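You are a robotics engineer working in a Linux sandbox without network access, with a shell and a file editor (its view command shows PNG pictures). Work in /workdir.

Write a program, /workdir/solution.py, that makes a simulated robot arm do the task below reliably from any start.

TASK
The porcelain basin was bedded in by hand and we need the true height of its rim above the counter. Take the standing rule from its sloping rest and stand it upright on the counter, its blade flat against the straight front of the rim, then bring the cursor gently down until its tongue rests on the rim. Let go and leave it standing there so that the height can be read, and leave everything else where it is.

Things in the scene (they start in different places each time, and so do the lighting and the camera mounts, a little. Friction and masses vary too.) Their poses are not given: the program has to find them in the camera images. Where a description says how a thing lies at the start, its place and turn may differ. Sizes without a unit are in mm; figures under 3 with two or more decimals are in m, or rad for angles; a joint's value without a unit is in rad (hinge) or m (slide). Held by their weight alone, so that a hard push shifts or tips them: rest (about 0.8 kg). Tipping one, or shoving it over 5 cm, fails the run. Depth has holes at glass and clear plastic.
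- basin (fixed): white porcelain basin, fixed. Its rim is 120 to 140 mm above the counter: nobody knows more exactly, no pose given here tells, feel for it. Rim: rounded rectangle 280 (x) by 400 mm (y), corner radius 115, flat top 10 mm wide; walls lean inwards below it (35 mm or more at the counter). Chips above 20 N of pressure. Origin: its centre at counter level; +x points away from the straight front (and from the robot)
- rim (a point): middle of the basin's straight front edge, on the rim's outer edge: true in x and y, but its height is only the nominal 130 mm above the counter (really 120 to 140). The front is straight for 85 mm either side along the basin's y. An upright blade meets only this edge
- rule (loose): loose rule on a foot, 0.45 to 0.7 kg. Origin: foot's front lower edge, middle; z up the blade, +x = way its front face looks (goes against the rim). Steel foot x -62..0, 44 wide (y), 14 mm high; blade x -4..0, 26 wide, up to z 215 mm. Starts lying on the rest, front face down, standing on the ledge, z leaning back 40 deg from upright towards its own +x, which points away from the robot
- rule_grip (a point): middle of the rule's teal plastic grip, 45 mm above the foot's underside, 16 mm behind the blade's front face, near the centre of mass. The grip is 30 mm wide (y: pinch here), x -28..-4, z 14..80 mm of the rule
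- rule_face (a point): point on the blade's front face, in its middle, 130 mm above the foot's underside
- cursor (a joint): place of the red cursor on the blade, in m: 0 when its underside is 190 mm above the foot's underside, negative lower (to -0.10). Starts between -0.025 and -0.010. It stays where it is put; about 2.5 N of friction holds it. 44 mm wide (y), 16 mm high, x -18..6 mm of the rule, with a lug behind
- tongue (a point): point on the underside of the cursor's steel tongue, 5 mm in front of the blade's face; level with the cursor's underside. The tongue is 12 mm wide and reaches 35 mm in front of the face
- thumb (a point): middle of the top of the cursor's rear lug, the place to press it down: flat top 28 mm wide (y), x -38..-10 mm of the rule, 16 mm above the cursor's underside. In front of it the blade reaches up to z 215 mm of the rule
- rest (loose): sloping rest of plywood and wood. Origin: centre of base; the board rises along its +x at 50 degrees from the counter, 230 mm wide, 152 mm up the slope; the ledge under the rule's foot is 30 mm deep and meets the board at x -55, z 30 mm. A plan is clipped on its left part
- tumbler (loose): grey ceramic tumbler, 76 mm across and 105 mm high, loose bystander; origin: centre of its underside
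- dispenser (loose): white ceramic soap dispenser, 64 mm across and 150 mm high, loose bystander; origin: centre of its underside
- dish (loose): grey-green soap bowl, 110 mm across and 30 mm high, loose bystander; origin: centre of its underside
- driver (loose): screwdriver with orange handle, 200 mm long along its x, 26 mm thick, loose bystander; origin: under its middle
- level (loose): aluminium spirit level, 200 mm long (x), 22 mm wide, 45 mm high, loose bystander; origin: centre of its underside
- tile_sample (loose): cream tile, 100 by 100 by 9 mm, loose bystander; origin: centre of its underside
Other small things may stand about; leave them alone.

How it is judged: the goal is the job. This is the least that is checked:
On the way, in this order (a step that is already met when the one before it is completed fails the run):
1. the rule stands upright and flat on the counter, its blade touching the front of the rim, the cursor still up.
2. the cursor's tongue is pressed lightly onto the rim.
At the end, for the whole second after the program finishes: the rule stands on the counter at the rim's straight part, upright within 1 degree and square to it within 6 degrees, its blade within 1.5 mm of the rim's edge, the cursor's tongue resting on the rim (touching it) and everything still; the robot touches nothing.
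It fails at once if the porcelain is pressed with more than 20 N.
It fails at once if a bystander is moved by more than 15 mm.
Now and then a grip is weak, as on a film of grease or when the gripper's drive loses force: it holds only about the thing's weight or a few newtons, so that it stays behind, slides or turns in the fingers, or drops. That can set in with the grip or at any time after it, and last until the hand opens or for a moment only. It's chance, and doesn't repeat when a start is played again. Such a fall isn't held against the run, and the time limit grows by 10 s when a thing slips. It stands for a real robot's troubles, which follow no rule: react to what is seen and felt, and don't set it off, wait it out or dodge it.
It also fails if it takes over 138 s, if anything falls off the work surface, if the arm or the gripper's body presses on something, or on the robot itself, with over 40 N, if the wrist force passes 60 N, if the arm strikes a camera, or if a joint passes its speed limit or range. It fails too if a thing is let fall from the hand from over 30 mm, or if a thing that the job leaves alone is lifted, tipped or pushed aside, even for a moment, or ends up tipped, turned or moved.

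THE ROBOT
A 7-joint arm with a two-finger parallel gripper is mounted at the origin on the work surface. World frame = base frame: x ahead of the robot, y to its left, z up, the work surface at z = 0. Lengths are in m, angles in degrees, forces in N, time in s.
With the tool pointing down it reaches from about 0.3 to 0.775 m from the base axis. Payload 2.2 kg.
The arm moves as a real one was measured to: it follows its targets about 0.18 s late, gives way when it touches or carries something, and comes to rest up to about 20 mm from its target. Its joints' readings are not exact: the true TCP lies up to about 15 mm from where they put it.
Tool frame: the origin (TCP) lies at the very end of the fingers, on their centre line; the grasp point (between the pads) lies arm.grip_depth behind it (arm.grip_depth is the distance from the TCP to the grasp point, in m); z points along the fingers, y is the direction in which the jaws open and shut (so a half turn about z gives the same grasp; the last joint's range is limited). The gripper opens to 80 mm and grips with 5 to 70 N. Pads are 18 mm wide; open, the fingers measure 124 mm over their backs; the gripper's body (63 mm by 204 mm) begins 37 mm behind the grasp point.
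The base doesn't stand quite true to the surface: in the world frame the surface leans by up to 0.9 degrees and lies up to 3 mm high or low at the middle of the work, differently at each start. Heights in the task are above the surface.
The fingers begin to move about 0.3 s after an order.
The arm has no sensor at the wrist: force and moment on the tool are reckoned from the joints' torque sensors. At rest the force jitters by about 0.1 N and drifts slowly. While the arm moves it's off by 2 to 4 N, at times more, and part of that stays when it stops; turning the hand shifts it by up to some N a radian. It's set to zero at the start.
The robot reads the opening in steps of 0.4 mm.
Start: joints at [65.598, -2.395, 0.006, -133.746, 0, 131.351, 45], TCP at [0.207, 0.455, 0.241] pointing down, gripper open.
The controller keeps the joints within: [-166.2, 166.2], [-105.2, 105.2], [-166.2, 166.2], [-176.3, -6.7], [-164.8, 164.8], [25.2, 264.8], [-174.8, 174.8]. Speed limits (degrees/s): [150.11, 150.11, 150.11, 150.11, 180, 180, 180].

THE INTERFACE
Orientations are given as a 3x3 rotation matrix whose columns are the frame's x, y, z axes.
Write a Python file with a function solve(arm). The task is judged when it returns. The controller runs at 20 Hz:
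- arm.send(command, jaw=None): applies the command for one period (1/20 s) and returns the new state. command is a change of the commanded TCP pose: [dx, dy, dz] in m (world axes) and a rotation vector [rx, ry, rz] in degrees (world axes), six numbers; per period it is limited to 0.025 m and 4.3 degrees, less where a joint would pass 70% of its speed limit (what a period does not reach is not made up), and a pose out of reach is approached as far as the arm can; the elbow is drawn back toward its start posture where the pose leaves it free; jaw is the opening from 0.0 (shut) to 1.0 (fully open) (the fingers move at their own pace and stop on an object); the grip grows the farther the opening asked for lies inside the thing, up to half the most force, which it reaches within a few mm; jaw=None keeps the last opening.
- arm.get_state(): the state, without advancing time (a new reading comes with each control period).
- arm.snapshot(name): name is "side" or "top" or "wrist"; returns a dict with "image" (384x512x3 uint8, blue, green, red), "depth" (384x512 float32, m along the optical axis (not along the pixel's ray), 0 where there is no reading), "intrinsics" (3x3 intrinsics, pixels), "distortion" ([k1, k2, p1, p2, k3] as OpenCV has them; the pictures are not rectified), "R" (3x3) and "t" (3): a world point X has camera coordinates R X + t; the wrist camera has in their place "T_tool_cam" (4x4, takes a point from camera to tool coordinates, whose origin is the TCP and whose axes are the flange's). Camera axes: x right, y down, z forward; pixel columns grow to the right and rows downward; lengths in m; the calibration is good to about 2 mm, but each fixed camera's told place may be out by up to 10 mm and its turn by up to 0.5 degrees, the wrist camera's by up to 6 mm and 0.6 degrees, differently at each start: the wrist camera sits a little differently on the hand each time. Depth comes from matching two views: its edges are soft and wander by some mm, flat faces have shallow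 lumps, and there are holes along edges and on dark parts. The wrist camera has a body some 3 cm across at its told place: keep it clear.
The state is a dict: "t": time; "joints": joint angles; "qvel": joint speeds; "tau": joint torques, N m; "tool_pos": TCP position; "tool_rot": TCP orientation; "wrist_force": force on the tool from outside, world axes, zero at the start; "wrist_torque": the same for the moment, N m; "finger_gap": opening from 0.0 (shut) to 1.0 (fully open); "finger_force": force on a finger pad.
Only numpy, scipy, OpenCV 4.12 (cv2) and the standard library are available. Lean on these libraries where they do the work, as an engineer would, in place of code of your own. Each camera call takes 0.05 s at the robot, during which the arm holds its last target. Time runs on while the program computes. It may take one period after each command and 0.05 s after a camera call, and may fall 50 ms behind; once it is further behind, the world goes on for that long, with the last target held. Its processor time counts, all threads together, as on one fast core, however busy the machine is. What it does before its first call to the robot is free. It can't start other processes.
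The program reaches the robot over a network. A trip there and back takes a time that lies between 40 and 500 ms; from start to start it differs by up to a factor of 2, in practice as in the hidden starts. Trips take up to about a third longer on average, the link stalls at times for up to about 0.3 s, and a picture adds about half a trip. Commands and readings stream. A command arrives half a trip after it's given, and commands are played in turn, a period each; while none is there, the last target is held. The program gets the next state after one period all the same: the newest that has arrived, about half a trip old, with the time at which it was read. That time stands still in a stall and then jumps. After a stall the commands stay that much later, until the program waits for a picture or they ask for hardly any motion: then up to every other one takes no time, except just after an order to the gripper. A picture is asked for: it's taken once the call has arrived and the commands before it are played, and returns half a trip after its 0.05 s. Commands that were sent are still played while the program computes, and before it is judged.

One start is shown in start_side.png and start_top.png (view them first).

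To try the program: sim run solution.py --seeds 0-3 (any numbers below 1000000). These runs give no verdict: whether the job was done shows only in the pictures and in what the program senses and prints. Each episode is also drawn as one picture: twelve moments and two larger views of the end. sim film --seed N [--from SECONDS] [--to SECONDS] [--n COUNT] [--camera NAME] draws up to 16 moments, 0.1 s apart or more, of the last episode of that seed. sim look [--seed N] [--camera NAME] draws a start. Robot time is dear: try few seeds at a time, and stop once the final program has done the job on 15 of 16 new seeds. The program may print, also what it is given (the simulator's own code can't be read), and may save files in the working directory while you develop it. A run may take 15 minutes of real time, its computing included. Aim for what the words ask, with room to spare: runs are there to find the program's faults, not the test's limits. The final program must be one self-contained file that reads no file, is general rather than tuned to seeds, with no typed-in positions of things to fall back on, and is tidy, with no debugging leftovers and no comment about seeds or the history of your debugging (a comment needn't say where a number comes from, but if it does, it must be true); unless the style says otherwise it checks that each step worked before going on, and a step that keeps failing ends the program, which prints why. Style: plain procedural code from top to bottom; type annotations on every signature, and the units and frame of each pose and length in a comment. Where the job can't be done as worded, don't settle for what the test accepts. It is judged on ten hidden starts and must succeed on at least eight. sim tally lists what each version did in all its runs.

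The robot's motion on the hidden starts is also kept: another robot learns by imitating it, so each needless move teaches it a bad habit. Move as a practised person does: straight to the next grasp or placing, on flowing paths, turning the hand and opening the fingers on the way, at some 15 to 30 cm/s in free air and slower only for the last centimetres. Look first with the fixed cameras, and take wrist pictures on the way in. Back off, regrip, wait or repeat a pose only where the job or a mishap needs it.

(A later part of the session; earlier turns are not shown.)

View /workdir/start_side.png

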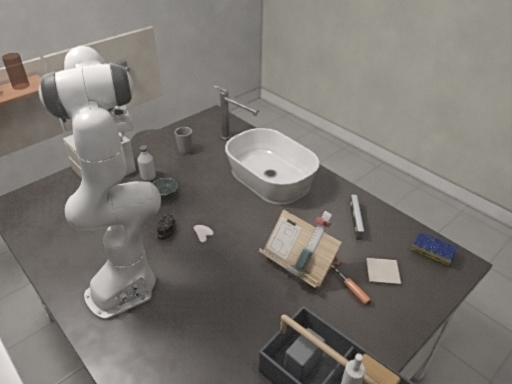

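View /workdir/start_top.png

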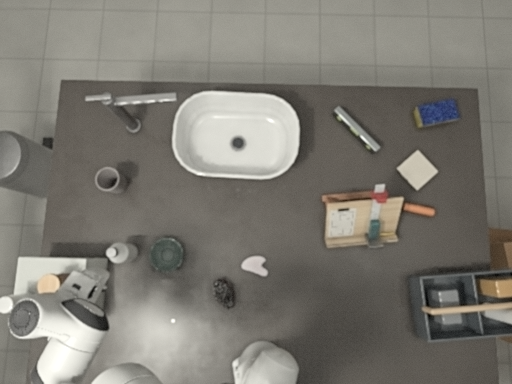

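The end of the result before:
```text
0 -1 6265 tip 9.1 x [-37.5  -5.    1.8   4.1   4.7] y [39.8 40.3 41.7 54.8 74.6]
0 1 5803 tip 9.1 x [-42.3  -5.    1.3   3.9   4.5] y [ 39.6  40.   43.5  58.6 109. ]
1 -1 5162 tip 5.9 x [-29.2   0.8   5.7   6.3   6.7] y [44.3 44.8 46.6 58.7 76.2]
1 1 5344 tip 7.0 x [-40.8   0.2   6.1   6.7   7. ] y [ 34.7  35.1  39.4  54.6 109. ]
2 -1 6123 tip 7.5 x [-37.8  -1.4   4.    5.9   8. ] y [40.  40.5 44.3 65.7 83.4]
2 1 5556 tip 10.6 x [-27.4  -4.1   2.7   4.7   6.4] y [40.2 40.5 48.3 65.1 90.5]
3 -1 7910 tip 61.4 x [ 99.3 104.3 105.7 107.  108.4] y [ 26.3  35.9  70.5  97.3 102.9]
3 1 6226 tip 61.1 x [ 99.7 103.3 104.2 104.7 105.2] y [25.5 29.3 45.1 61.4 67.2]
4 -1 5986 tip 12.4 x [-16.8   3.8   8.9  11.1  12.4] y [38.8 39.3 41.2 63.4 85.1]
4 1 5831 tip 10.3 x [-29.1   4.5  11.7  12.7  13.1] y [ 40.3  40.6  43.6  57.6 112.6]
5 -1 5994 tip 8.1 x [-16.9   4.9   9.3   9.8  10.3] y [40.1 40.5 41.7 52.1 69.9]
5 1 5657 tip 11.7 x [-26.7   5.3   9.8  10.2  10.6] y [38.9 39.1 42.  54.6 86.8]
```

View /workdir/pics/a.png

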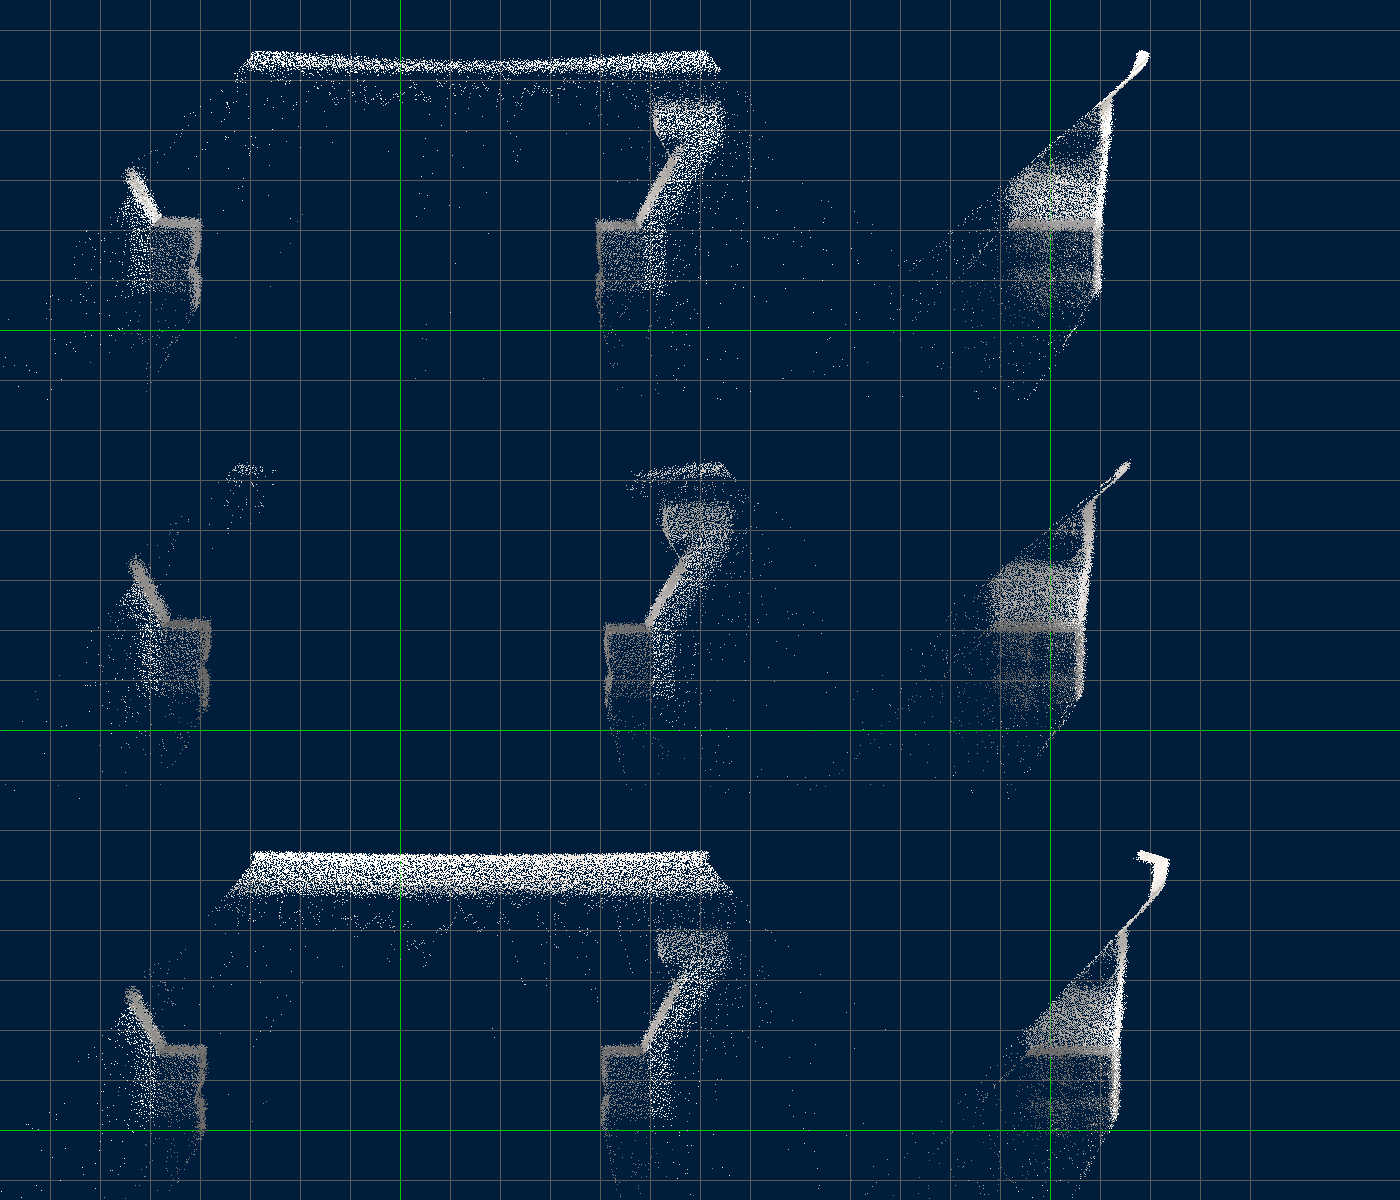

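```bash
cd /workdir; cat > probe1.py <<'E'
import pickle, time, numpy as np, os, cv2
from scipy.spatial.transform import Rotation as Ro
from scipy.interpolate import make_interp_spline
def cloud(s):
    h,w=s['depth'].shape
    uv=np.stack(np.meshgrid(np.arange(w),np.arange(h)),-1).reshape(-1,1,2).astype(np.float32)
    n=cv2.undistortPoints(uv,s['intrinsics'],s['distortion']).reshape(h,w,2)
    return np.dstack([n,np.ones((h,w))])*s['depth'][...,None]
def survey(s):
    P=(cloud(s)-s['t'])@s['R']; ok=s['depth']>0
    Q=P[ok&(abs(P[...,2])<0.03)][::20]; A=np.c_[Q[:,:2],np.ones(len(Q))]; i=np.ones(len(Q),bool)
    for th in (0.01,0.006,0.005,0.005):
        c=np.linalg.lstsq(A[i],Q[i,2],rcond=None)[0]; i=abs(A@c-Q[:,2])<th
    H=P[...,2]-P[...,0]*c[0]-P[...,1]*c[1]-c[2]
    hsv=cv2.cvtColor(s['image'],cv2.COLOR_BGR2HSV); h,sa,v=[hsv[...,k].astype(int) for k in range(3)]
    red=ok&((h<6)|(h>170))&(sa>90)&(H>0.15)&(H<0.22)
    r=np.median(P[red],0)
    teal=ok&(h>70)&(h<105)&(sa>45)&(H>0.05)&(H<0.13)&(np.linalg.norm(P-r,axis=2)<0.18)
    g=np.median(P[teal],0)
    yaw=np.arctan2(*(r-g)[1::-1])
    m=(ok&(H>0.08)&(H<0.15)).astype(np.uint8)
    n,lab,st,_=cv2.connectedComponentsWithStats(cv2.morphologyEx(m,cv2.MORPH_CLOSE,np.ones((3,3))))
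    best=[]
    for j in range(1,n):
        if st[j,4]<300: continue
        (cx,cy),(a,b),an=cv2.minAreaRect(P[(lab==j)&(m>0)][:,:2].astype(np.float32))
        if a>b: a,b,an=b,a,an+90
        best.append((abs(a-.28)+abs(b-.4),cx,cy,(an+90)%180-90,a,b))
    b=min(best)
    print(red.sum(),teal.sum(),r.round(3),g.round(3),np.degrees(yaw).round(1),np.round(b,3))
    return g,yaw,np.array(b[1:3]),np.radians(b[3])
def tool(yaw,pitch):
    p=np.radians(pitch)
    return Ro.from_euler('z',yaw).as_matrix()@np.array([[np.sin(p),0,np.cos(p)],[0,-1,0],[np.cos(p),0,-np.sin(p)]])
def solve(arm):
    log=[];pics=[]
    s=arm.get_state(); C=[s['tool_pos'].copy(),s['tool_rot'].copy()]
    def step(p,R):
        s=arm.send(np.r_[p-C[0],Ro.from_matrix(R@C[1].T).as_rotvec(degrees=True)]); C[:]=p,R
        log.append((p,R,s))
    def move(pts,R,T):
        pts=np.array([C[0]]+pts); R0=C[1]; w=Ro.from_matrix(R@R0.T).as_rotvec(); n=int(T*20)
        u=np.r_[0,np.cumsum(np.linalg.norm(np.diff(pts,axis=0),axis=1))]; sp=make_interp_spline(u/u[-1],pts,k=min(2,len(pts)-1))
        for k in range(1,n+1):
            x=k/n; x=x*x*(3-2*x); step(sp(x),Ro.from_rotvec(w*x).as_matrix()@R0)
    def hold(n):
        for _ in range(n): step(*C)
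    def snap(name):
        a=arm.get_state(); p=arm.snapshot(name); p['before']=a; p['state']=arm.get_state(); p['i']=len(log); pics.append(p); return p
    g,yaw,b,by=survey(snap('top'))
    R=tool(yaw,72); p=g-0.08*R[:,2]
    move([np.array([0.43,0.08,0.30]),p],R,4.5); snap('wrist'); hold(20); snap('wrist')
    move([g-0.03*R[:,2]],R,0.8); hold(15); snap('wrist')
    R2=tool(by,33); f=np.array([np.cos(by),np.sin(by),0]); rim=np.r_[b,0]-0.14*f; up=np.array([0,0,1.])
    p2=rim-0.05*f+0.12*up
    move([g+0.14*up,rim-0.07*f+0.22*up,p2],R2,4); hold(15); snap('wrist')
    move([rim-0.035*f+0.065*up],R2,1); hold(15); snap('wrist')
    for d in (f,-f,-up,up):
        for k in range(40): step(C[0]+d*0.0003,C[1])
        hold(10)
    R3=tool(by,60)
    move([rim-0.06*f+0.23*up],R3,1.5); hold(15); snap('wrist')
    k=len([x for x in os.listdir('data') if x.startswith('p1')])
    pickle.dump((log,pics),open(f'data/p1_{k}.pkl','wb'))
E
python3 -c "
import probe1,pickle
for k in range(6): probe1.survey(pickle.load(open(f'data/p0_{k}.pkl','rb'))['top'])
" && sim run probe1.py --seeds 0-1; ls pics
```

```text
114 54 [ 0.461 -0.357  0.189] [ 0.385 -0.325  0.098] -22.8 [0.019 0.682 0.055 0.017 0.289 0.411]
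100 45 [ 0.453 -0.247  0.182] [ 0.375 -0.228  0.095] -13.5 [ 0.026  0.73   0.193 16.929  0.294  0.413]
127 45 [ 0.497 -0.38   0.193] [ 0.421 -0.376  0.108] -3.3 [0.017 0.712 0.098 9.386 0.288 0.409]
113 53 [ 0.477 -0.296  0.194] [ 0.393 -0.288  0.099] -5.2 [ 0.023  0.746  0.109 14.861  0.293  0.41 ]
98 80 [ 0.441 -0.339  0.187] [ 0.362 -0.299  0.088] -27.0 [0.017 0.75  0.159 2.057 0.292 0.405]
117 15 [ 0.507 -0.225  0.186] [ 0.423 -0.228  0.089] 2.1 [ 0.027  0.742  0.117 -2.538  0.296  0.411]
seed 0: ran (32.49 s)
  peaks (forces smoothed over 0.04 s; joint_speed as a share of its limit): {'wrist_N': 1.36, 'joint_speed': 0.71}
  printed:
    113 53 [ 0.477 -0.296  0.194] [ 0.393 -0.288  0.099] -5.2 [ 0.023  0.746  0.109 14.861  0.293  0.41 ]
seed 1: ran (32.37 s)
  peaks (forces smoothed over 0.04 s; joint_speed as a share of its limit): {'wrist_N': 1.04, 'joint_speed': 0.66}
  printed:
    100 45 [ 0.453 -0.247  0.182] [ 0.375 -0.228  0.095] -13.5 [ 0.026  0.73   0.193 16.929  0.294  0.413]
seed 0 drawn, picture: /workdir/pics/film_8_0.png
seed 1 drawn, picture: /workdir/pics/film_8_1.png
2 run
a.png
b.png
film_8_0.png
film_8_1.png
look_1.png
look_2.png
look_3.png
```

View /workdir/pics/film_8_0.png

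```bash
cd /workdir; cat > v3.py <<'E'
import pickle, numpy as np, cv2,sys
from scipy.spatial.transform import Rotation as Ro
np.set_printoptions(precision=1,suppress=True,linewidth=220)
log,pics=pickle.load(open('data/p1_0.pkl','rb'))
pi={p['i']:p for p in pics}
for i,(p,R,s) in enumerate(log):
    if i in pi: print('PIC',pi[i]['before']['t'],pi[i]['state']['t'],pi[i]['state']['tool_pos']*1000,pi[i].keys() if i==0 else '')
    if i%4==0: print(i,round(s['t'],2),p*1000,(s['tool_pos']-p)*1000,Ro.from_matrix(s['tool_rot']@R.T).as_rotvec(degrees=True),s['wrist_force'],s['joints'].round())
rows=[]
for k in (0,1):
    log,pics=pickle.load(open(f'data/p1_{k}.pkl','rb'))
    rows.append(np.hstack([p['image'] for p in pics[2:6]]))
    rows.append(np.hstack([cv2.applyColorMap(np.clip(p['depth']/0.35*255,0,255).astype(np.uint8),cv2.COLORMAP_TURBO) for p in pics[2:6]]))
cv2.imwrite('pics/a.png',np.vstack(rows))
E
python3 v3.py
```

View /workdir/pics/a.png

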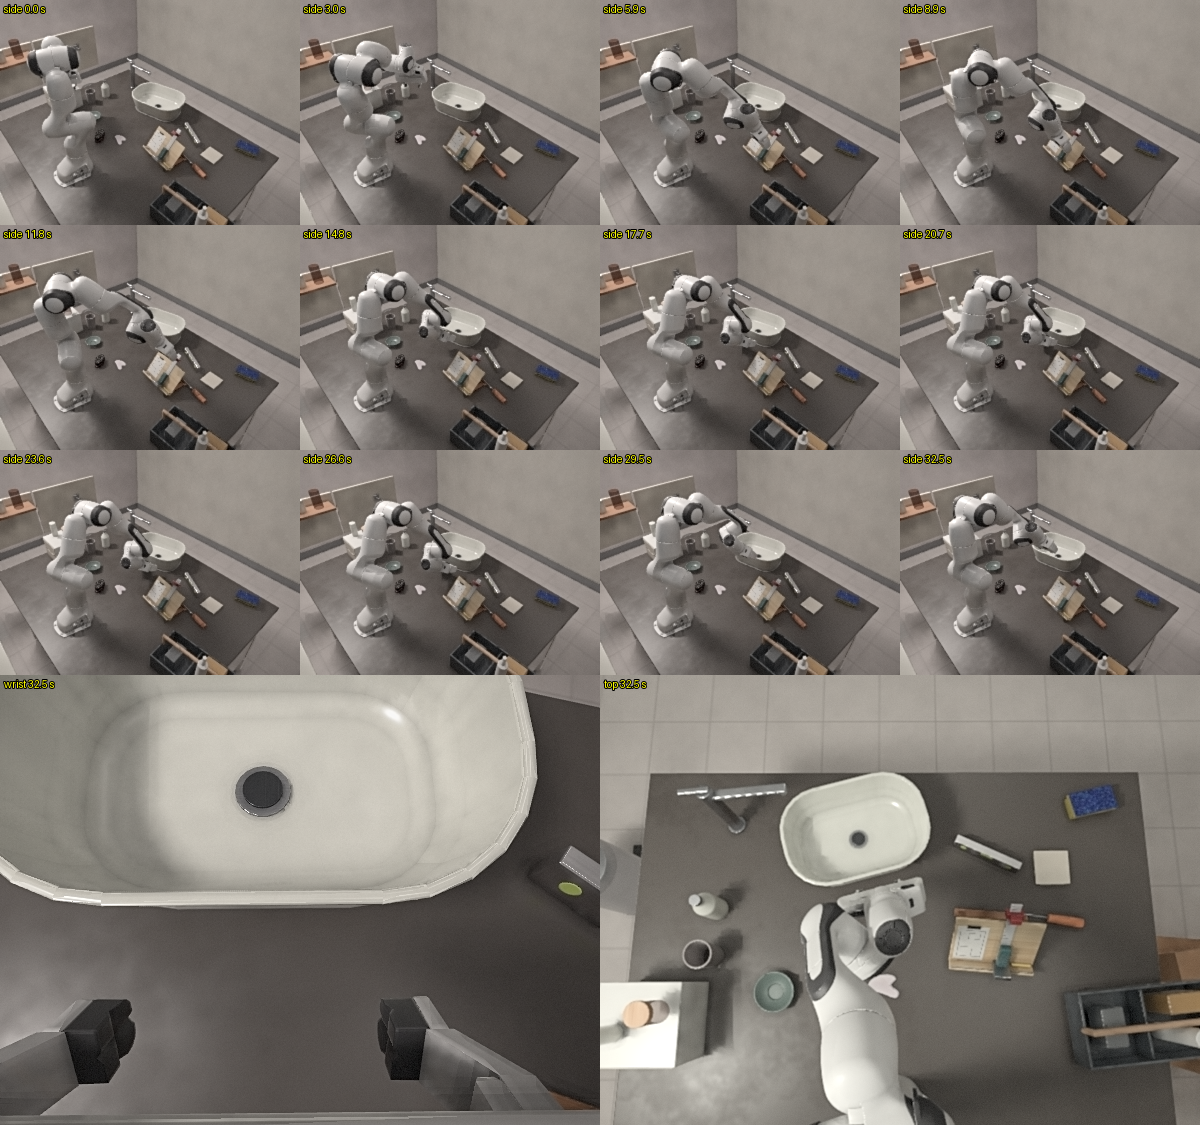

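```text
PIC 0.0 0.4667 [206.3 454.8 238.8] dict_keys(['image', 'depth', 'intrinsics', 'distortion', 'R', 't', 'before', 'state', 'i'])
0 0.52 [206.5 454.6 238.9] [-0.3  0.2 -0.1] [-0.  0.  0.] [-0.2  0.2 -0. ] [  66.   -2.    0. -134.   -0.  131.   45.]
4 0.71 [212.7 449.1 241.8] [-6.4  5.7 -3. ] [-0.1  0.2  0.7] [-0.1  0.  -0.1] [  66.   -2.    0. -134.    0.  131.   45.]
8 0.88 [226.  436.8 247.9] [-19.8  18.   -9.1] [-0.2  0.5  2.2] [-0.1  0.1 -0.1] [  66.   -2.    0. -134.   -0.  131.   45.]
12 1.07 [245.3 418.3 256.6] [-39.   36.5 -17.8] [-0.5  1.   4.4] [-0.1  0.1  0. ] [  66.   -2.    0. -134.   -0.  131.   45.]
16 1.27 [268.8 394.4 266.8] [-61.8  60.1 -28. ] [-0.8  1.7  7.3] [-0.2  0.7  0.5] [  66.   -2.   -0. -134.   -0.  131.   45.]
20 1.46 [294.9 365.5 277.6] [-81.4  86.  -38.7] [-1.2  2.5  9.9] [-1.2  1.4 -0.7] [  65.   -2.   -1. -134.    0.  131.   45.]
24 1.68 [321.9 332.4 288. ] [-88.4 107.9 -44.4] [-1.1  3.1 11.4] [-0.5  0.8 -0.8] [  64.   -3.   -2. -134.   -0.  131.   45.]
28 1.8 [348.4 295.6 297.1] [-101.6  134.2  -48.2] [-1.3  3.7 14.2] [-0.5  1.2 -0.9] [  63.   -4.   -3. -135.   -1.  131.   45.]
32 2.09 [372.7 255.7 304. ] [-88.9 137.1 -38.4] [-1.4  3.6 14.2] [ 0.2  0.7 -0.5] [  59.   -8.   -5. -136.   -2.  130.   45.]
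36 2.3 [393.8 213.6 308.1] [-81.1 146.4 -30.7] [-1.5  3.8 15.2] [-0.8  0.6  0.2] [  56.  -11.   -7. -138.   -3.  130.   45.]
40 2.43 [410.8 169.7 308.9] [-79.4 166.9 -24.7] [-1.8  4.4 17.6] [-0.9  0.6 -0.4] [  54.  -12.   -8. -138.   -4.  129.   45.]
44 2.72 [423.  124.8 306.2] [-54.  156.7  -9.8] [-1.7  4.1 16.4] [-0.7  0.4 -1. ] [  49.  -16.  -10. -140.   -6.  129.   45.]
48 2.88 [430.   79.7 299.9] [-42.2 166.4   1.6] [-2.   4.7 17.6] [-2.1 -0.3 -0. ] [  45.  -17.  -12. -141.   -7.  129.   44.]
52 3.1 [432.   34.9 290.3] [-24.4 162.5  15. ] [-2.2  5.2 17.2] [-1.8  0.3  0.3] [  40.  -19.  -13. -142.   -9.  129.   44.]
56 3.32 [429.2  -8.7 277.6] [ -5.7 157.   27.1] [-2.1  5.2 16.6] [-1.9  0.5  0.7] [  35.  -21.  -15. -144.  -10.  131.   44.]
60 3.48 [422.2 -50.4 262.6] [  9.3 162.5  38.5] [-2.1  5.4 17.2] [-1.   1.4  0.6] [  31.  -22.  -16. -146.  -11.  133.   44.]
64 3.68 [412.  -89.4 246. ] [ 25.  153.9  47. ] [-1.9  5.2 16.2] [-1.8  1.  -1.3] [  26.  -23.  -17. -148.  -12.  136.   44.]
68 3.92 [ 399.6 -124.8  228.7] [ 37.  137.   51.1] [-1.5  4.7 14.2] [-2.2  0.5 -0.6] [  20.  -23.  -19. -151.  -12.  140.   44.]
72 4.11 [ 386.3 -156.1  211.9] [ 44.9 126.9  54.5] [-1.3  4.4 13.1] [-1.4  0.8 -0.5] [  15.  -23.  -20. -154.  -13.  143.   43.]
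76 4.28 [ 373.5 -182.2  196.7] [ 49.3 119.3  57.7] [-1.   4.  12.2] [-2.5  0.7 -0. ] [  11.  -23.  -21. -156.  -13.  147.   42.]
80 4.51 [ 362.5 -202.4  184.2] [44.1 96.8 54.1] [-0.5  2.9  9.7] [-3.8  0.5 -1.6] [   6.  -23.  -23. -159.  -13.  152.   40.]
84 4.72 [ 354.6 -216.   175.5] [36.8 76.7 47.1] [-0.4  2.1  7.5] [-4.1  1.1  0.3] [   2.  -22.  -26. -161.  -13.  156.   38.]
88 4.91 [ 351.  -222.1  171.5] [27.6 55.9 35.7] [-0.4  1.6  5.4] [-4.4 -0.1 -1.4] [  -0.  -20.  -28. -163.  -13.  160.   36.]
PIC 4.9083 5.7 [ 350.6 -218.1  173.6] 
92 5.88 [ 350.8 -222.3  171.3] [-0.2  4.2  2.2] [ 0.4  0.4 -0.4] [-5.   1.  -0.1] [  -2.  -14.  -35. -164.   -6.  168.   28.]
96 6.08 [ 350.8 -222.3  171.3] [-0.2  4.2  2.2] [ 0.4  0.4 -0.4] [-5.1  1.1 -0. ] [  -2.  -14.  -35. -164.   -6.  168.   28.]
100 6.28 [ 350.8 -222.3  171.3] [-0.2  4.2  2.2] [ 0.4  0.4 -0.4] [-5.3  1.2 -0.2] [  -2.  -14.  -35. -164.   -6.  168.   28.]
104 6.46 [ 350.8 -222.3  171.3] [-0.3  3.9  2.2] [ 0.5  0.4 -0.4] [-5.4  1.6 -0.4] [  -2.  -14.  -35. -164.   -6.  168.   28.]
108 6.67 [ 350.8 -222.3  171.3] [-0.5  3.6  2.2] [ 0.6  0.3 -0.4] [-4.   1.8  0.1] [  -2.  -14.  -35. -164.   -5.  168.   27.]
PIC 6.7167 7.4667 [ 351.  -217.9  173.7] 
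112 7.59 [ 352.2 -222.7  166.9] [-1.2  4.8  6.7] [ 0.7  0.3 -0.4] [-3.8  1.  -0.1] [  -2.  -14.  -34. -164.   -4.  168.   26.]
116 7.82 [ 356.9 -223.8  152. ] [-5.9  5.9 21.7] [ 0.7  0.3 -0.4] [-3.7  1.   0.1] [  -2.  -14.  -34. -164.   -4.  168.   26.]
120 7.98 [ 362.4 -225.1  134.8] [-11.3   7.2  38.8] [ 0.7  0.2 -0.4] [-3.3  0.8  0.2] [  -2.  -14.  -34. -164.   -3.  168.   26.]
124 8.19 [ 365.7 -225.9  124.3] [-14.6   6.4  46.5] [ 0.8 -0.1 -0.6] [-3.9  1.5  0. ] [  -2.  -14.  -34. -164.   -1.  169.   24.]
128 8.41 [ 365.9 -225.9  123.8] [-12.    9.9  31.2] [ 1.6 -0.8 -0.6] [-4.   1.8 -0.7] [   5.  -10.  -38. -164.   10.  173.   16.]
132 8.59 [ 365.9 -225.9  123.8] [-11.4  13.6  12.3] [ 2.3 -0.8 -0.7] [-4.4  1.5 -0.4] [  18.   -6.  -47. -163.   28.  175.    3.]
136 8.8 [ 365.9 -225.9  123.8] [-7.4 11.3  2.4] [ 1.3 -0.4 -0.5] [-4.6  1.4 -0.3] [  26.   -2.  -51. -160.   45.  175.  -10.]
140 9.01 [ 365.9 -225.9  123.8] [-4.4  7.2  0.5] [ 0.2  0.1 -0.3] [-3.6  1.3 -1.5] [  25.    0.  -49. -159.   48.  175.  -12.]
PIC 9.0083 9.7583 [ 360.8 -220.2  124.1] 
144 9.94 [ 365.8 -227.5  129.1] [-4.8  7.6 -5. ] [ 0.2  0.4 -0.7] [-5.3  1.3 -0.7] [  14.    0.  -39. -159.   48.  175.  -12.]
148 10.16 [ 365.7 -231.1  144.1] [ -4.6  11.4 -20. ] [ 0.2  1.2 -1.3] [-4.8  0.8 -0.7] [  14.    0.  -39. -159.   48.  175.  -12.]
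152 10.33 [ 366.2 -235.   166.2] [ -5.1  15.3 -42.1] [ 0.2  2.5 -2.2] [-4.7  0.9 -0.9] [  14.    0.  -39. -159.   48.  175.  -12.]
156 10.56 [ 368.  -236.5  193. ] [ -6.9  14.2 -68.3] [-0.4  4.5 -2.6] [-4.2  1.4 -1.1] [  12.    0.  -37. -159.   46.  175.  -12.]
160 10.7 [ 371.9 -232.7  221.5] [ -8.6   3.6 -92.5] [-1.4  6.8 -3.5] [-4.1  1.5 -1.8] [   9.   -0.  -36. -159.   39.  175.   -8.]
164 10.94 [ 378.8 -221.   248.9] [ -9.8 -17.6 -99.7] [-1.7  8.  -4.5] [-3.8  1.2 -1.6] [   1.   -4.  -31. -159.   26.  174.    0.]
168 11.14 [ 389.2 -199.   272.7] [-18.2 -43.1 -97.6] [-1.3  8.6 -5.4] [-4.3  0.1 -1.1] [  -5.   -9.  -28. -160.   20.  170.    3.]
172 11.33 [ 403.7 -164.9  290.8] [-28.8 -75.2 -87.3] [-1.   9.1 -6. ] [-3.8  0.5 -0.3] [  -8.  -14.  -25. -160.   18.  167.    4.]
176 11.53 [ 422.4 -117.7  301.5] [ -41.5 -114.   -70.1] [-0.7  9.6 -6.6] [-4.4 -0.5 -1.1] [ -10.  -19.  -23. -160.   17.  164.    4.]
180 11.77 [445.5 -57.3 303.9] [ -54.9 -156.   -45.4] [-0.8  9.8 -6.8] [-4.2  0.5 -1.8] [ -10.  -23.  -21. -160.   17.  163.    5.]
184 11.95 [469.6   5.8 298.1] [ -69.  -196.1  -20.3] [-1.3 10.6 -7.2] [-3.8 -0.1 -1.4] [  -9.  -26.  -18. -161.   17.  162.    7.]
188 12.15 [490.3  56.2 285. ] [ -74.2 -204.     8.7] [-1.1 11.3 -6.8] [-3.4 -0.6 -0.9] [  -6.  -29.  -15. -162.   18.  163.   10.]
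192 12.32 [507.4  93.7 265.6] [ -73.6 -192.8   37. ] [-1.  11.2 -6.8] [-3.5 -1.1 -1.3] [  -2.  -29.  -11. -163.   20.  167.   13.]
196 12.53 [520.9 119.2 241.3] [ -68.6 -151.9   66.7] [-0.7 10.  -6.3] [-3.7  0.6 -1.1] [   5.  -28.   -7. -164.   23.  174.   17.]
200 12.7 [531.  134.3 214.1] [ -65.8 -114.4   86.8] [-0.7  9.5 -6. ] [-4.3  0.4 -0.8] [  12.  -23.   -5. -164.   26.  182.   20.]
204 12.97 [538.3 141.3 186.3] [-52.4 -58.9  92.3] [-0.1  8.3 -4.8] [-4.   0.3 -1.6] [  31.  -14.  -16. -161.   23.  194.   27.]
208 13.16 [543.2 142.6 160.5] [-42.1 -31.5  97.4] [-0.   7.7 -4.4] [-4.9  0.1 -2.1] [  39.   -5.  -25. -160.    8.  202.   40.]
212 13.25 [546.2 140.9 139.3] [-39.1 -21.4 107.5] [-0.2  7.8 -4.7] [-2.   1.3 -0.5] [  39.   -1.  -25. -159.    3.  206.   46.]
216 13.53 [547.8 138.7 125.1] [-25.9  -2.8  85.3] [-0.9  5.5 -3.6] [-2.5 -0.3 -2.5] [  37.   11.  -24. -155.   -4.  217.   53.]
220 13.76 [548.3 137.7 120. ] [-18.    2.5  57.6] [-1.4  3.6 -2.4] [-2.7  0.4 -2.9] [  34.   20.  -20. -152.   -5.  224.   54.]
224 13.93 [548.3 137.7 120. ] [-13.8   2.1  35.2] [-1.6  2.4 -1.5] [-3.4  0.1 -2.4] [  31.   26.  -18. -150.   -6.  229.   54.]
228 14.17 [548.3 137.7 120. ] [-10.1  -0.1  11.9] [-1.1  1.5 -1. ] [-3.   0.5 -1.4] [  28.   31.  -16. -148.   -7.  234.   54.]
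232 14.31 [548.3 137.7 120. ] [-8.5 -1.   2.9] [-0.6  1.3 -0.9] [-3.5 -0.5 -2.5] [  26.   33.  -14. -147.   -7.  235.   54.]
PIC 14.5 15.2833 [542.2 138.6 116.8] 
236 15.33 [548.4 137.7 119.6] [-6.1  1.  -2.8] [ 0.3  1.3 -0.3] [-3.7 -1.  -2.6] [  20.   34.   -8. -146.   -7.  236.   51.]
240 15.51 [550.5 138.4 111.4] [-8.3  0.6  5.4] [ 0.3  1.3 -0.3] [-3.2 -1.1 -2.3] [  20.   34.   -8. -146.   -7.  236.   51.]
244 15.72 [554.4 139.5  96.6] [-12.2  -0.4  20.2] [ 0.3  1.3 -0.3] [-3.5 -1.2 -2.7] [  20.   34.   -8. -146.   -7.  236.   51.]
248 15.93 [558.6 140.8  80.5] [-16.4  -1.6  36.3] [ 0.3  1.3 -0.3] [-4.  -0.9 -2.4] [  20.   34.   -8. -146.   -7.  236.   51.]
252 16.08 [561.7 141.8  68.3] [-19.7  -2.   48.1] [ 0.3  1.3 -0.2] [-4.1 -1.6 -1.4] [  20.   34.   -8. -146.   -7.  236.   51.]
256 16.33 [562.6 142.   65. ] [-18.6  -1.5  42.3] [0.3 1.5 0.1] [-3.3 -1.2 -1.7] [  18.   36.   -6. -145.   -7.  236.   50.]
260 16.52 [562.6 142.   65. ] [-15.3  -0.5  26.9] [0.2 1.6 0.2] [-3.2  0.8 -2. ] [  17.   39.   -5. -143.   -7.  237.   50.]
264 16.73 [562.6 142.   65. ] [-11.4   0.9  10. ] [0.2 1.7 0.2] [-3.2 -0.3 -2.1] [  17.   42.   -4. -140.   -6.  238.   49.]
268 16.93 [562.6 142.   65. ] [-8.6  1.8  0.6] [0.3 1.6 0.3] [-3.8  0.1 -2.2] [  16.   44.   -4. -139.   -6.  238.   49.]
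PIC 17.0333 17.775 [556.  144.2  64.8] 
272 17.87 [563.2 142.2  65. ] [-7.2  2.  -0.3] [0.4 1.3 0.3] [-3.5  0.9 -1.6] [  14.   44.   -2. -138.   -5.  239.   47.]
276 17.96 [564.3 142.6  65. ] [-8.3  1.7 -0.3] [0.4 1.3 0.3] [-3.8  0.9 -1.9] [  14.   44.   -2. -138.   -5.  239.   47.]
280 18.27 [565.5 142.9  65. ] [-9.5  1.4 -0.2] [0.4 1.3 0.3] [-3.8  0.5 -1.7] [  14.   44.   -2. -138.   -5.  239.   47.]
284 18.48 [566.6 143.3  65. ] [-10.3   1.4   0.1] [0.4 1.3 0.3] [-4.5 -0.2 -1.9] [  14.   44.   -1. -138.   -5.  239.   47.]
288 18.68 [567.8 143.6  65. ] [-10.4   1.2   0.8] [0.4 1.1 0.3] [-2.8 -0.7 -2.1] [  13.   44.   -1. -138.   -5.  239.   46.]
292 18.86 [568.9 144.   65. ] [-10.7   1.1   1.4] [0.5 1.  0.3] [-3.  -1.1 -2.2] [  13.   44.   -1. -138.   -5.  239.   46.]
296 19.05 [570.1 144.3  65. ] [-10.9   1.    2. ] [0.5 0.9 0.3] [-3.1 -1.5 -2.8] [  13.   44.   -0. -138.   -5.  239.   46.]
300 19.23 [571.2 144.7  65. ] [-11.4   0.9   2.2] [0.6 0.8 0.3] [-3.3 -1.5 -2.1] [  13.   44.   -0. -138.   -5.  239.   46.]
304 19.38 [572.4 145.   65. ] [-11.9   0.8   2.4] [0.6 0.7 0.3] [-2.2 -0.7 -2.8] [  13.   44.   -0. -138.   -5.  239.   46.]
308 19.62 [573.5 145.4  65. ] [-11.8   0.8   2.6] [0.6 0.6 0.3] [-3.5 -1.  -2.3] [  12.   44.    0. -138.   -5.  239.   46.]
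312 19.8 [574.1 145.5  65. ] [-11.5   0.9   2.8] [0.6 0.5 0.3] [-3.9 -1.3 -2.8] [  12.   44.    0. -137.   -5.  239.   45.]
316 19.99 [574.1 145.5  65. ] [-10.5   1.2   3. ] [0.7 0.4 0.3] [-3.7 -1.1 -2.6] [  12.   45.    0. -137.   -5.  239.   45.]
320 20.26 [574.1 145.5  65. ] [-9.   1.7  3.3] [0.7 0.2 0.3] [-4.  -0.9 -3.4] [  12.   45.    1. -137.   -5.  239.   45.]
324 20.47 [572.9 145.2  65. ] [-6.9  2.3  3.3] [0.7 0.2 0.3] [-3.1 -0.7 -3.4] [  12.   45.    1. -137.   -5.  238.   45.]
328 20.67 [571.8 144.8  65. ] [-5.6  2.7  3.3] [0.7 0.2 0.3] [-2.9 -1.2 -2.6] [  12.   45.    1. -137.   -5.  238.   45.]
332 20.83 [570.6 144.5  65. ] [-4.5  3.1  3.2] [0.7 0.2 0.3] [-3.3 -1.5 -2.3] [  12.   45.    1. -137.   -5.  238.   45.]
336 21.06 [569.5 144.1  65. ] [-3.3  3.4  3.1] [0.7 0.2 0.3] [-3.2 -1.7 -2. ] [  12.   45.    1. -137.   -5.  238.   45.]
340 21.24 [568.3 143.8  65. ] [-2.3  3.6  2.9] [0.7 0.2 0.3] [-2.5 -1.5 -2.4] [  12.   45.    1. -137.   -5.  238.   45.]
344 21.45 [567.2 143.4  65. ] [-1.2  3.9  2.6] [0.7 0.2 0.3] [-3.2 -0.9 -2. ] [  11.   45.    1. -137.   -5.  238.   45.]
348 21.64 [566.1 143.1  65. ] [-0.2  4.1  2.3] [0.7 0.3 0.3] [-3.1 -0.7 -1.7] [  11.   45.    1. -137.   -5.  238.   45.]
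352 21.88 [564.9 142.7  65. ] [0.9 4.3 2. ] [0.7 0.3 0.3] [-3.  -0.3 -1.6] [  11.   45.    1. -137.   -5.  238.   45.]
356 22.02 [563.8 142.4  65. ] [1.9 4.6 1.8] [0.7 0.3 0.3] [-3.4 -0.6 -2.3] [  11.   45.    1. -137.   -5.  238.   45.]
360 22.27 [562.6 142.   65. ] [2.9 4.8 1.4] [0.7 0.3 0.3] [-3.  -0.8 -1.8] [  11.   45.    1. -137.   -5.  238.   45.]
364 22.46 [562.6 142.   65. ] [2.9 4.7 1.2] [0.7 0.4 0.3] [-3.4 -0.7 -2. ] [  11.   45.    1. -137.   -5.  238.   45.]
368 22.68 [562.6 142.   65. ] [2.7 4.6 0.8] [0.7 0.4 0.3] [-3.6  0.3 -1.5] [  11.   45.    1. -137.   -5.  238.   45.]
372 22.86 [562.6 142.   64.4] [2.  4.3 0.9] [0.6 0.5 0.3] [-2.6  0.2 -1.3] [  11.   45.    1. -137.   -5.  238.   44.]
376 23.07 [562.6 142.   63.2] [1.5 4.2 1.8] [0.6 0.6 0.3] [-3.6  1.3 -0.9] [  11.   45.    1. -137.   -5.  238.   44.]
380 23.27 [562.6 142.   62. ] [1.5 4.2 3. ] [0.6 0.6 0.3] [-3.3  1.1 -1.1] [  11.   45.    1. -137.   -5.  238.   44.]
384 23.43 [562.6 142.   60.8] [1.4 4.2 4.2] [0.6 0.6 0.3] [-3.2  1.1 -1. ] [  11.   45.    2. -137.   -5.  238.   44.]
388 23.56 [562.6 142.   59.6] [1.3 4.1 5. ] [0.6 0.6 0.3] [-3.2  1.2 -1.6] [  11.   45.    2. -137.   -5.  238.   44.]
392 23.79 [562.6 142.   58.4] [0.6 4.  4.7] [0.6 0.7 0.4] [-2.7 -0.2 -2.2] [  11.   45.    2. -137.   -5.  238.   44.]
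396 24.04 [562.6 142.   57.2] [-0.2  3.8  4.2] [0.5 0.9 0.4] [-3.  -0.1 -2.7] [  11.   45.    2. -137.   -5.  238.   44.]
400 24.26 [562.6 142.   56. ] [-0.8  3.7  4.2] [0.5 0.9 0.4] [-3.9  0.  -1.2] [  11.   45.    2. -137.   -5.  239.   44.]
404 24.47 [562.6 142.   54.8] [-1.5  3.5  4.2] [0.5 1.  0.4] [-3.9 -0.3 -2.5] [  11.   46.    2. -137.   -5.  239.   44.]
408 24.68 [562.6 142.   53.6] [-2.1  3.4  4.2] [0.5 1.  0.4] [-2.9  0.4 -1.9] [  11.   46.    2. -137.   -5.  239.   44.]
412 24.87 [562.6 142.   53. ] [-2.7  3.3  3.7] [0.5 1.1 0.4] [-2.9 -0.9 -1.5] [  11.   46.    2. -137.   -5.  239.   44.]
416 25.03 [562.6 142.   53. ] [-3.3  3.2  2.8] [0.4 1.1 0.4] [-2.3 -0.5 -2.1] [  11.   46.    2. -137.   -5.  239.   44.]
420 25.2 [562.6 142.   53. ] [-3.8  3.   1.9] [0.4 1.2 0.4] [-2.8  0.4 -0.8] [  11.   46.    2. -137.   -5.  239.   44.]
424 25.44 [562.6 142.   54.2] [-4.4  2.9 -0.5] [0.4 1.2 0.4] [-3.1  0.2 -1.8] [  11.   46.    2. -137.   -5.  239.   44.]
428 25.63 [562.6 142.   55.4] [-4.5  2.9 -1.8] [0.4 1.2 0.4] [-2.9  0.1 -2.2] [  11.   46.    2. -137.   -5.  239.   44.]
432 25.85 [562.6 142.   56.6] [-4.5  2.8 -3. ] [0.4 1.2 0.4] [-2.6  0.3 -2.3] [  11.   46.    2. -137.   -5.  239.   44.]
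436 26.07 [562.6 142.   57.8] [-4.5  2.9 -4.1] [0.4 1.2 0.4] [-2.5 -0.3 -2.4] [  11.   46.    2. -137.   -5.  239.   44.]
440 26.25 [562.6 142.   59. ] [-4.5  2.9 -5.1] [0.5 1.2 0.4] [-2.7  0.  -2.8] [  11.   46.    2. -137.   -5.  239.   44.]
444 26.48 [562.6 142.   60.2] [-4.4  2.9 -6.2] [0.5 1.1 0.4] [-2.7 -0.2 -2.8] [  11.   46.    2. -137.   -5.  239.   44.]
448 26.66 [562.6 142.   61.4] [-4.4  3.  -7.3] [0.5 1.1 0.4] [-2.5 -0.6 -2.5] [  11.   46.    2. -137.   -5.  239.   44.]
452 26.8 [562.6 142.   62.6] [-4.4  3.  -8.4] [0.5 1.1 0.4] [-2.8 -0.9 -2.3] [  11.   46.    2. -137.   -5.  239.   44.]
456 27.02 [562.6 142.   63.8] [-4.4  3.  -9.5] [0.5 1.1 0.4] [-2.9 -0.5 -2.9] [  11.   46.    2. -137.   -5.  239.   44.]
460 27.26 [562.6 142.   65. ] [ -4.3   3.  -10.5] [0.5 1.  0.4] [-2.8 -1.1 -3. ] [  11.   46.    2. -137.   -5.  239.   44.]
464 27.44 [562.6 142.   65. ] [ -4.2   3.1 -10.2] [0.6 1.  0.4] [-3.4 -0.3 -2.8] [  11.   46.    2. -137.   -5.  239.   44.]
468 27.65 [562.6 142.   65. ] [-3.5  3.2 -8.8] [0.6 0.9 0.4] [-3.5 -0.2 -2.4] [  11.   46.    2. -137.   -5.  239.   44.]
472 27.88 [562.3 141.9  67.1] [-2.5  3.4 -9.4] [0.7 0.4 0.4] [-2.9  0.5 -2.6] [  11.   46.    2. -137.   -5.  239.   44.]
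476 28.07 [560.1 141.3  82.2] [  0.    4.2 -23.7] [ 1.5 -2.   0.3] [-2.7 -0.1 -2.4] [  11.   46.    2. -137.   -5.  239.   44.]
480 28.16 [556.4 140.2 107.8] [  3.8   5.3 -49.3] [ 2.7 -6.   0.3] [-2.6 -0.  -2.6] [  11.   46.    2. -137.   -5.  239.   44.]
484 28.44 [551.8 138.8 139.3] [  8.9   6.8 -79.5] [  4.2 -11.1   0.3] [-3.9 -0.9 -2.5] [  11.   46.    2. -137.   -5.  239.   44.]
488 28.68 [547.1 137.3 171.9] [  17.5    8.7 -101.5] [  5.2 -14.8   0.2] [-3.4 -0.1 -3.9] [  11.   43.    2. -138.   -5.  236.   44.]
492 28.82 [542.9 136.  201.1] [  23.8   10.2 -114.8] [  5.7 -17.2   0.3] [-2.9  0.3 -3.3] [  11.   38.    2. -139.   -5.  231.   44.]
496 29.05 [539.9 135.1 222. ] [  26.1   10.  -101.9] [  4.6 -15.3   0.6] [-2.1 -0.5 -2.6] [  10.   29.    2. -143.   -5.  218.   44.]
500 29.22 [538.7 134.8 230. ] [ 24.4   8.7 -80.6] [  3.3 -12.1   0.6] [-3.1 -0.  -1.6] [   9.   21.    3. -144.   -5.  207.   44.]
504 29.46 [538.7 134.8 230. ] [ 16.    8.9 -39.4] [ 2.1 -6.6  0.8] [-2.1  0.3 -0.2] [   2.   11.   10. -145.  -11.  193.   49.]
508 29.62 [538.7 134.8 230. ] [ 10.8   5.2 -24.9] [ 1.9 -4.5  0.5] [-3.3 -1.6 -0.9] [ -12.    8.   23. -145.  -13.  187.   51.]
512 29.86 [538.7 134.8 230. ] [  7.8   1.1 -14.4] [ 2.1 -2.4 -0.5] [-1.8 -1.2 -0.9] [ -30.    6.   42. -145.   -7.  182.   47.]
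```

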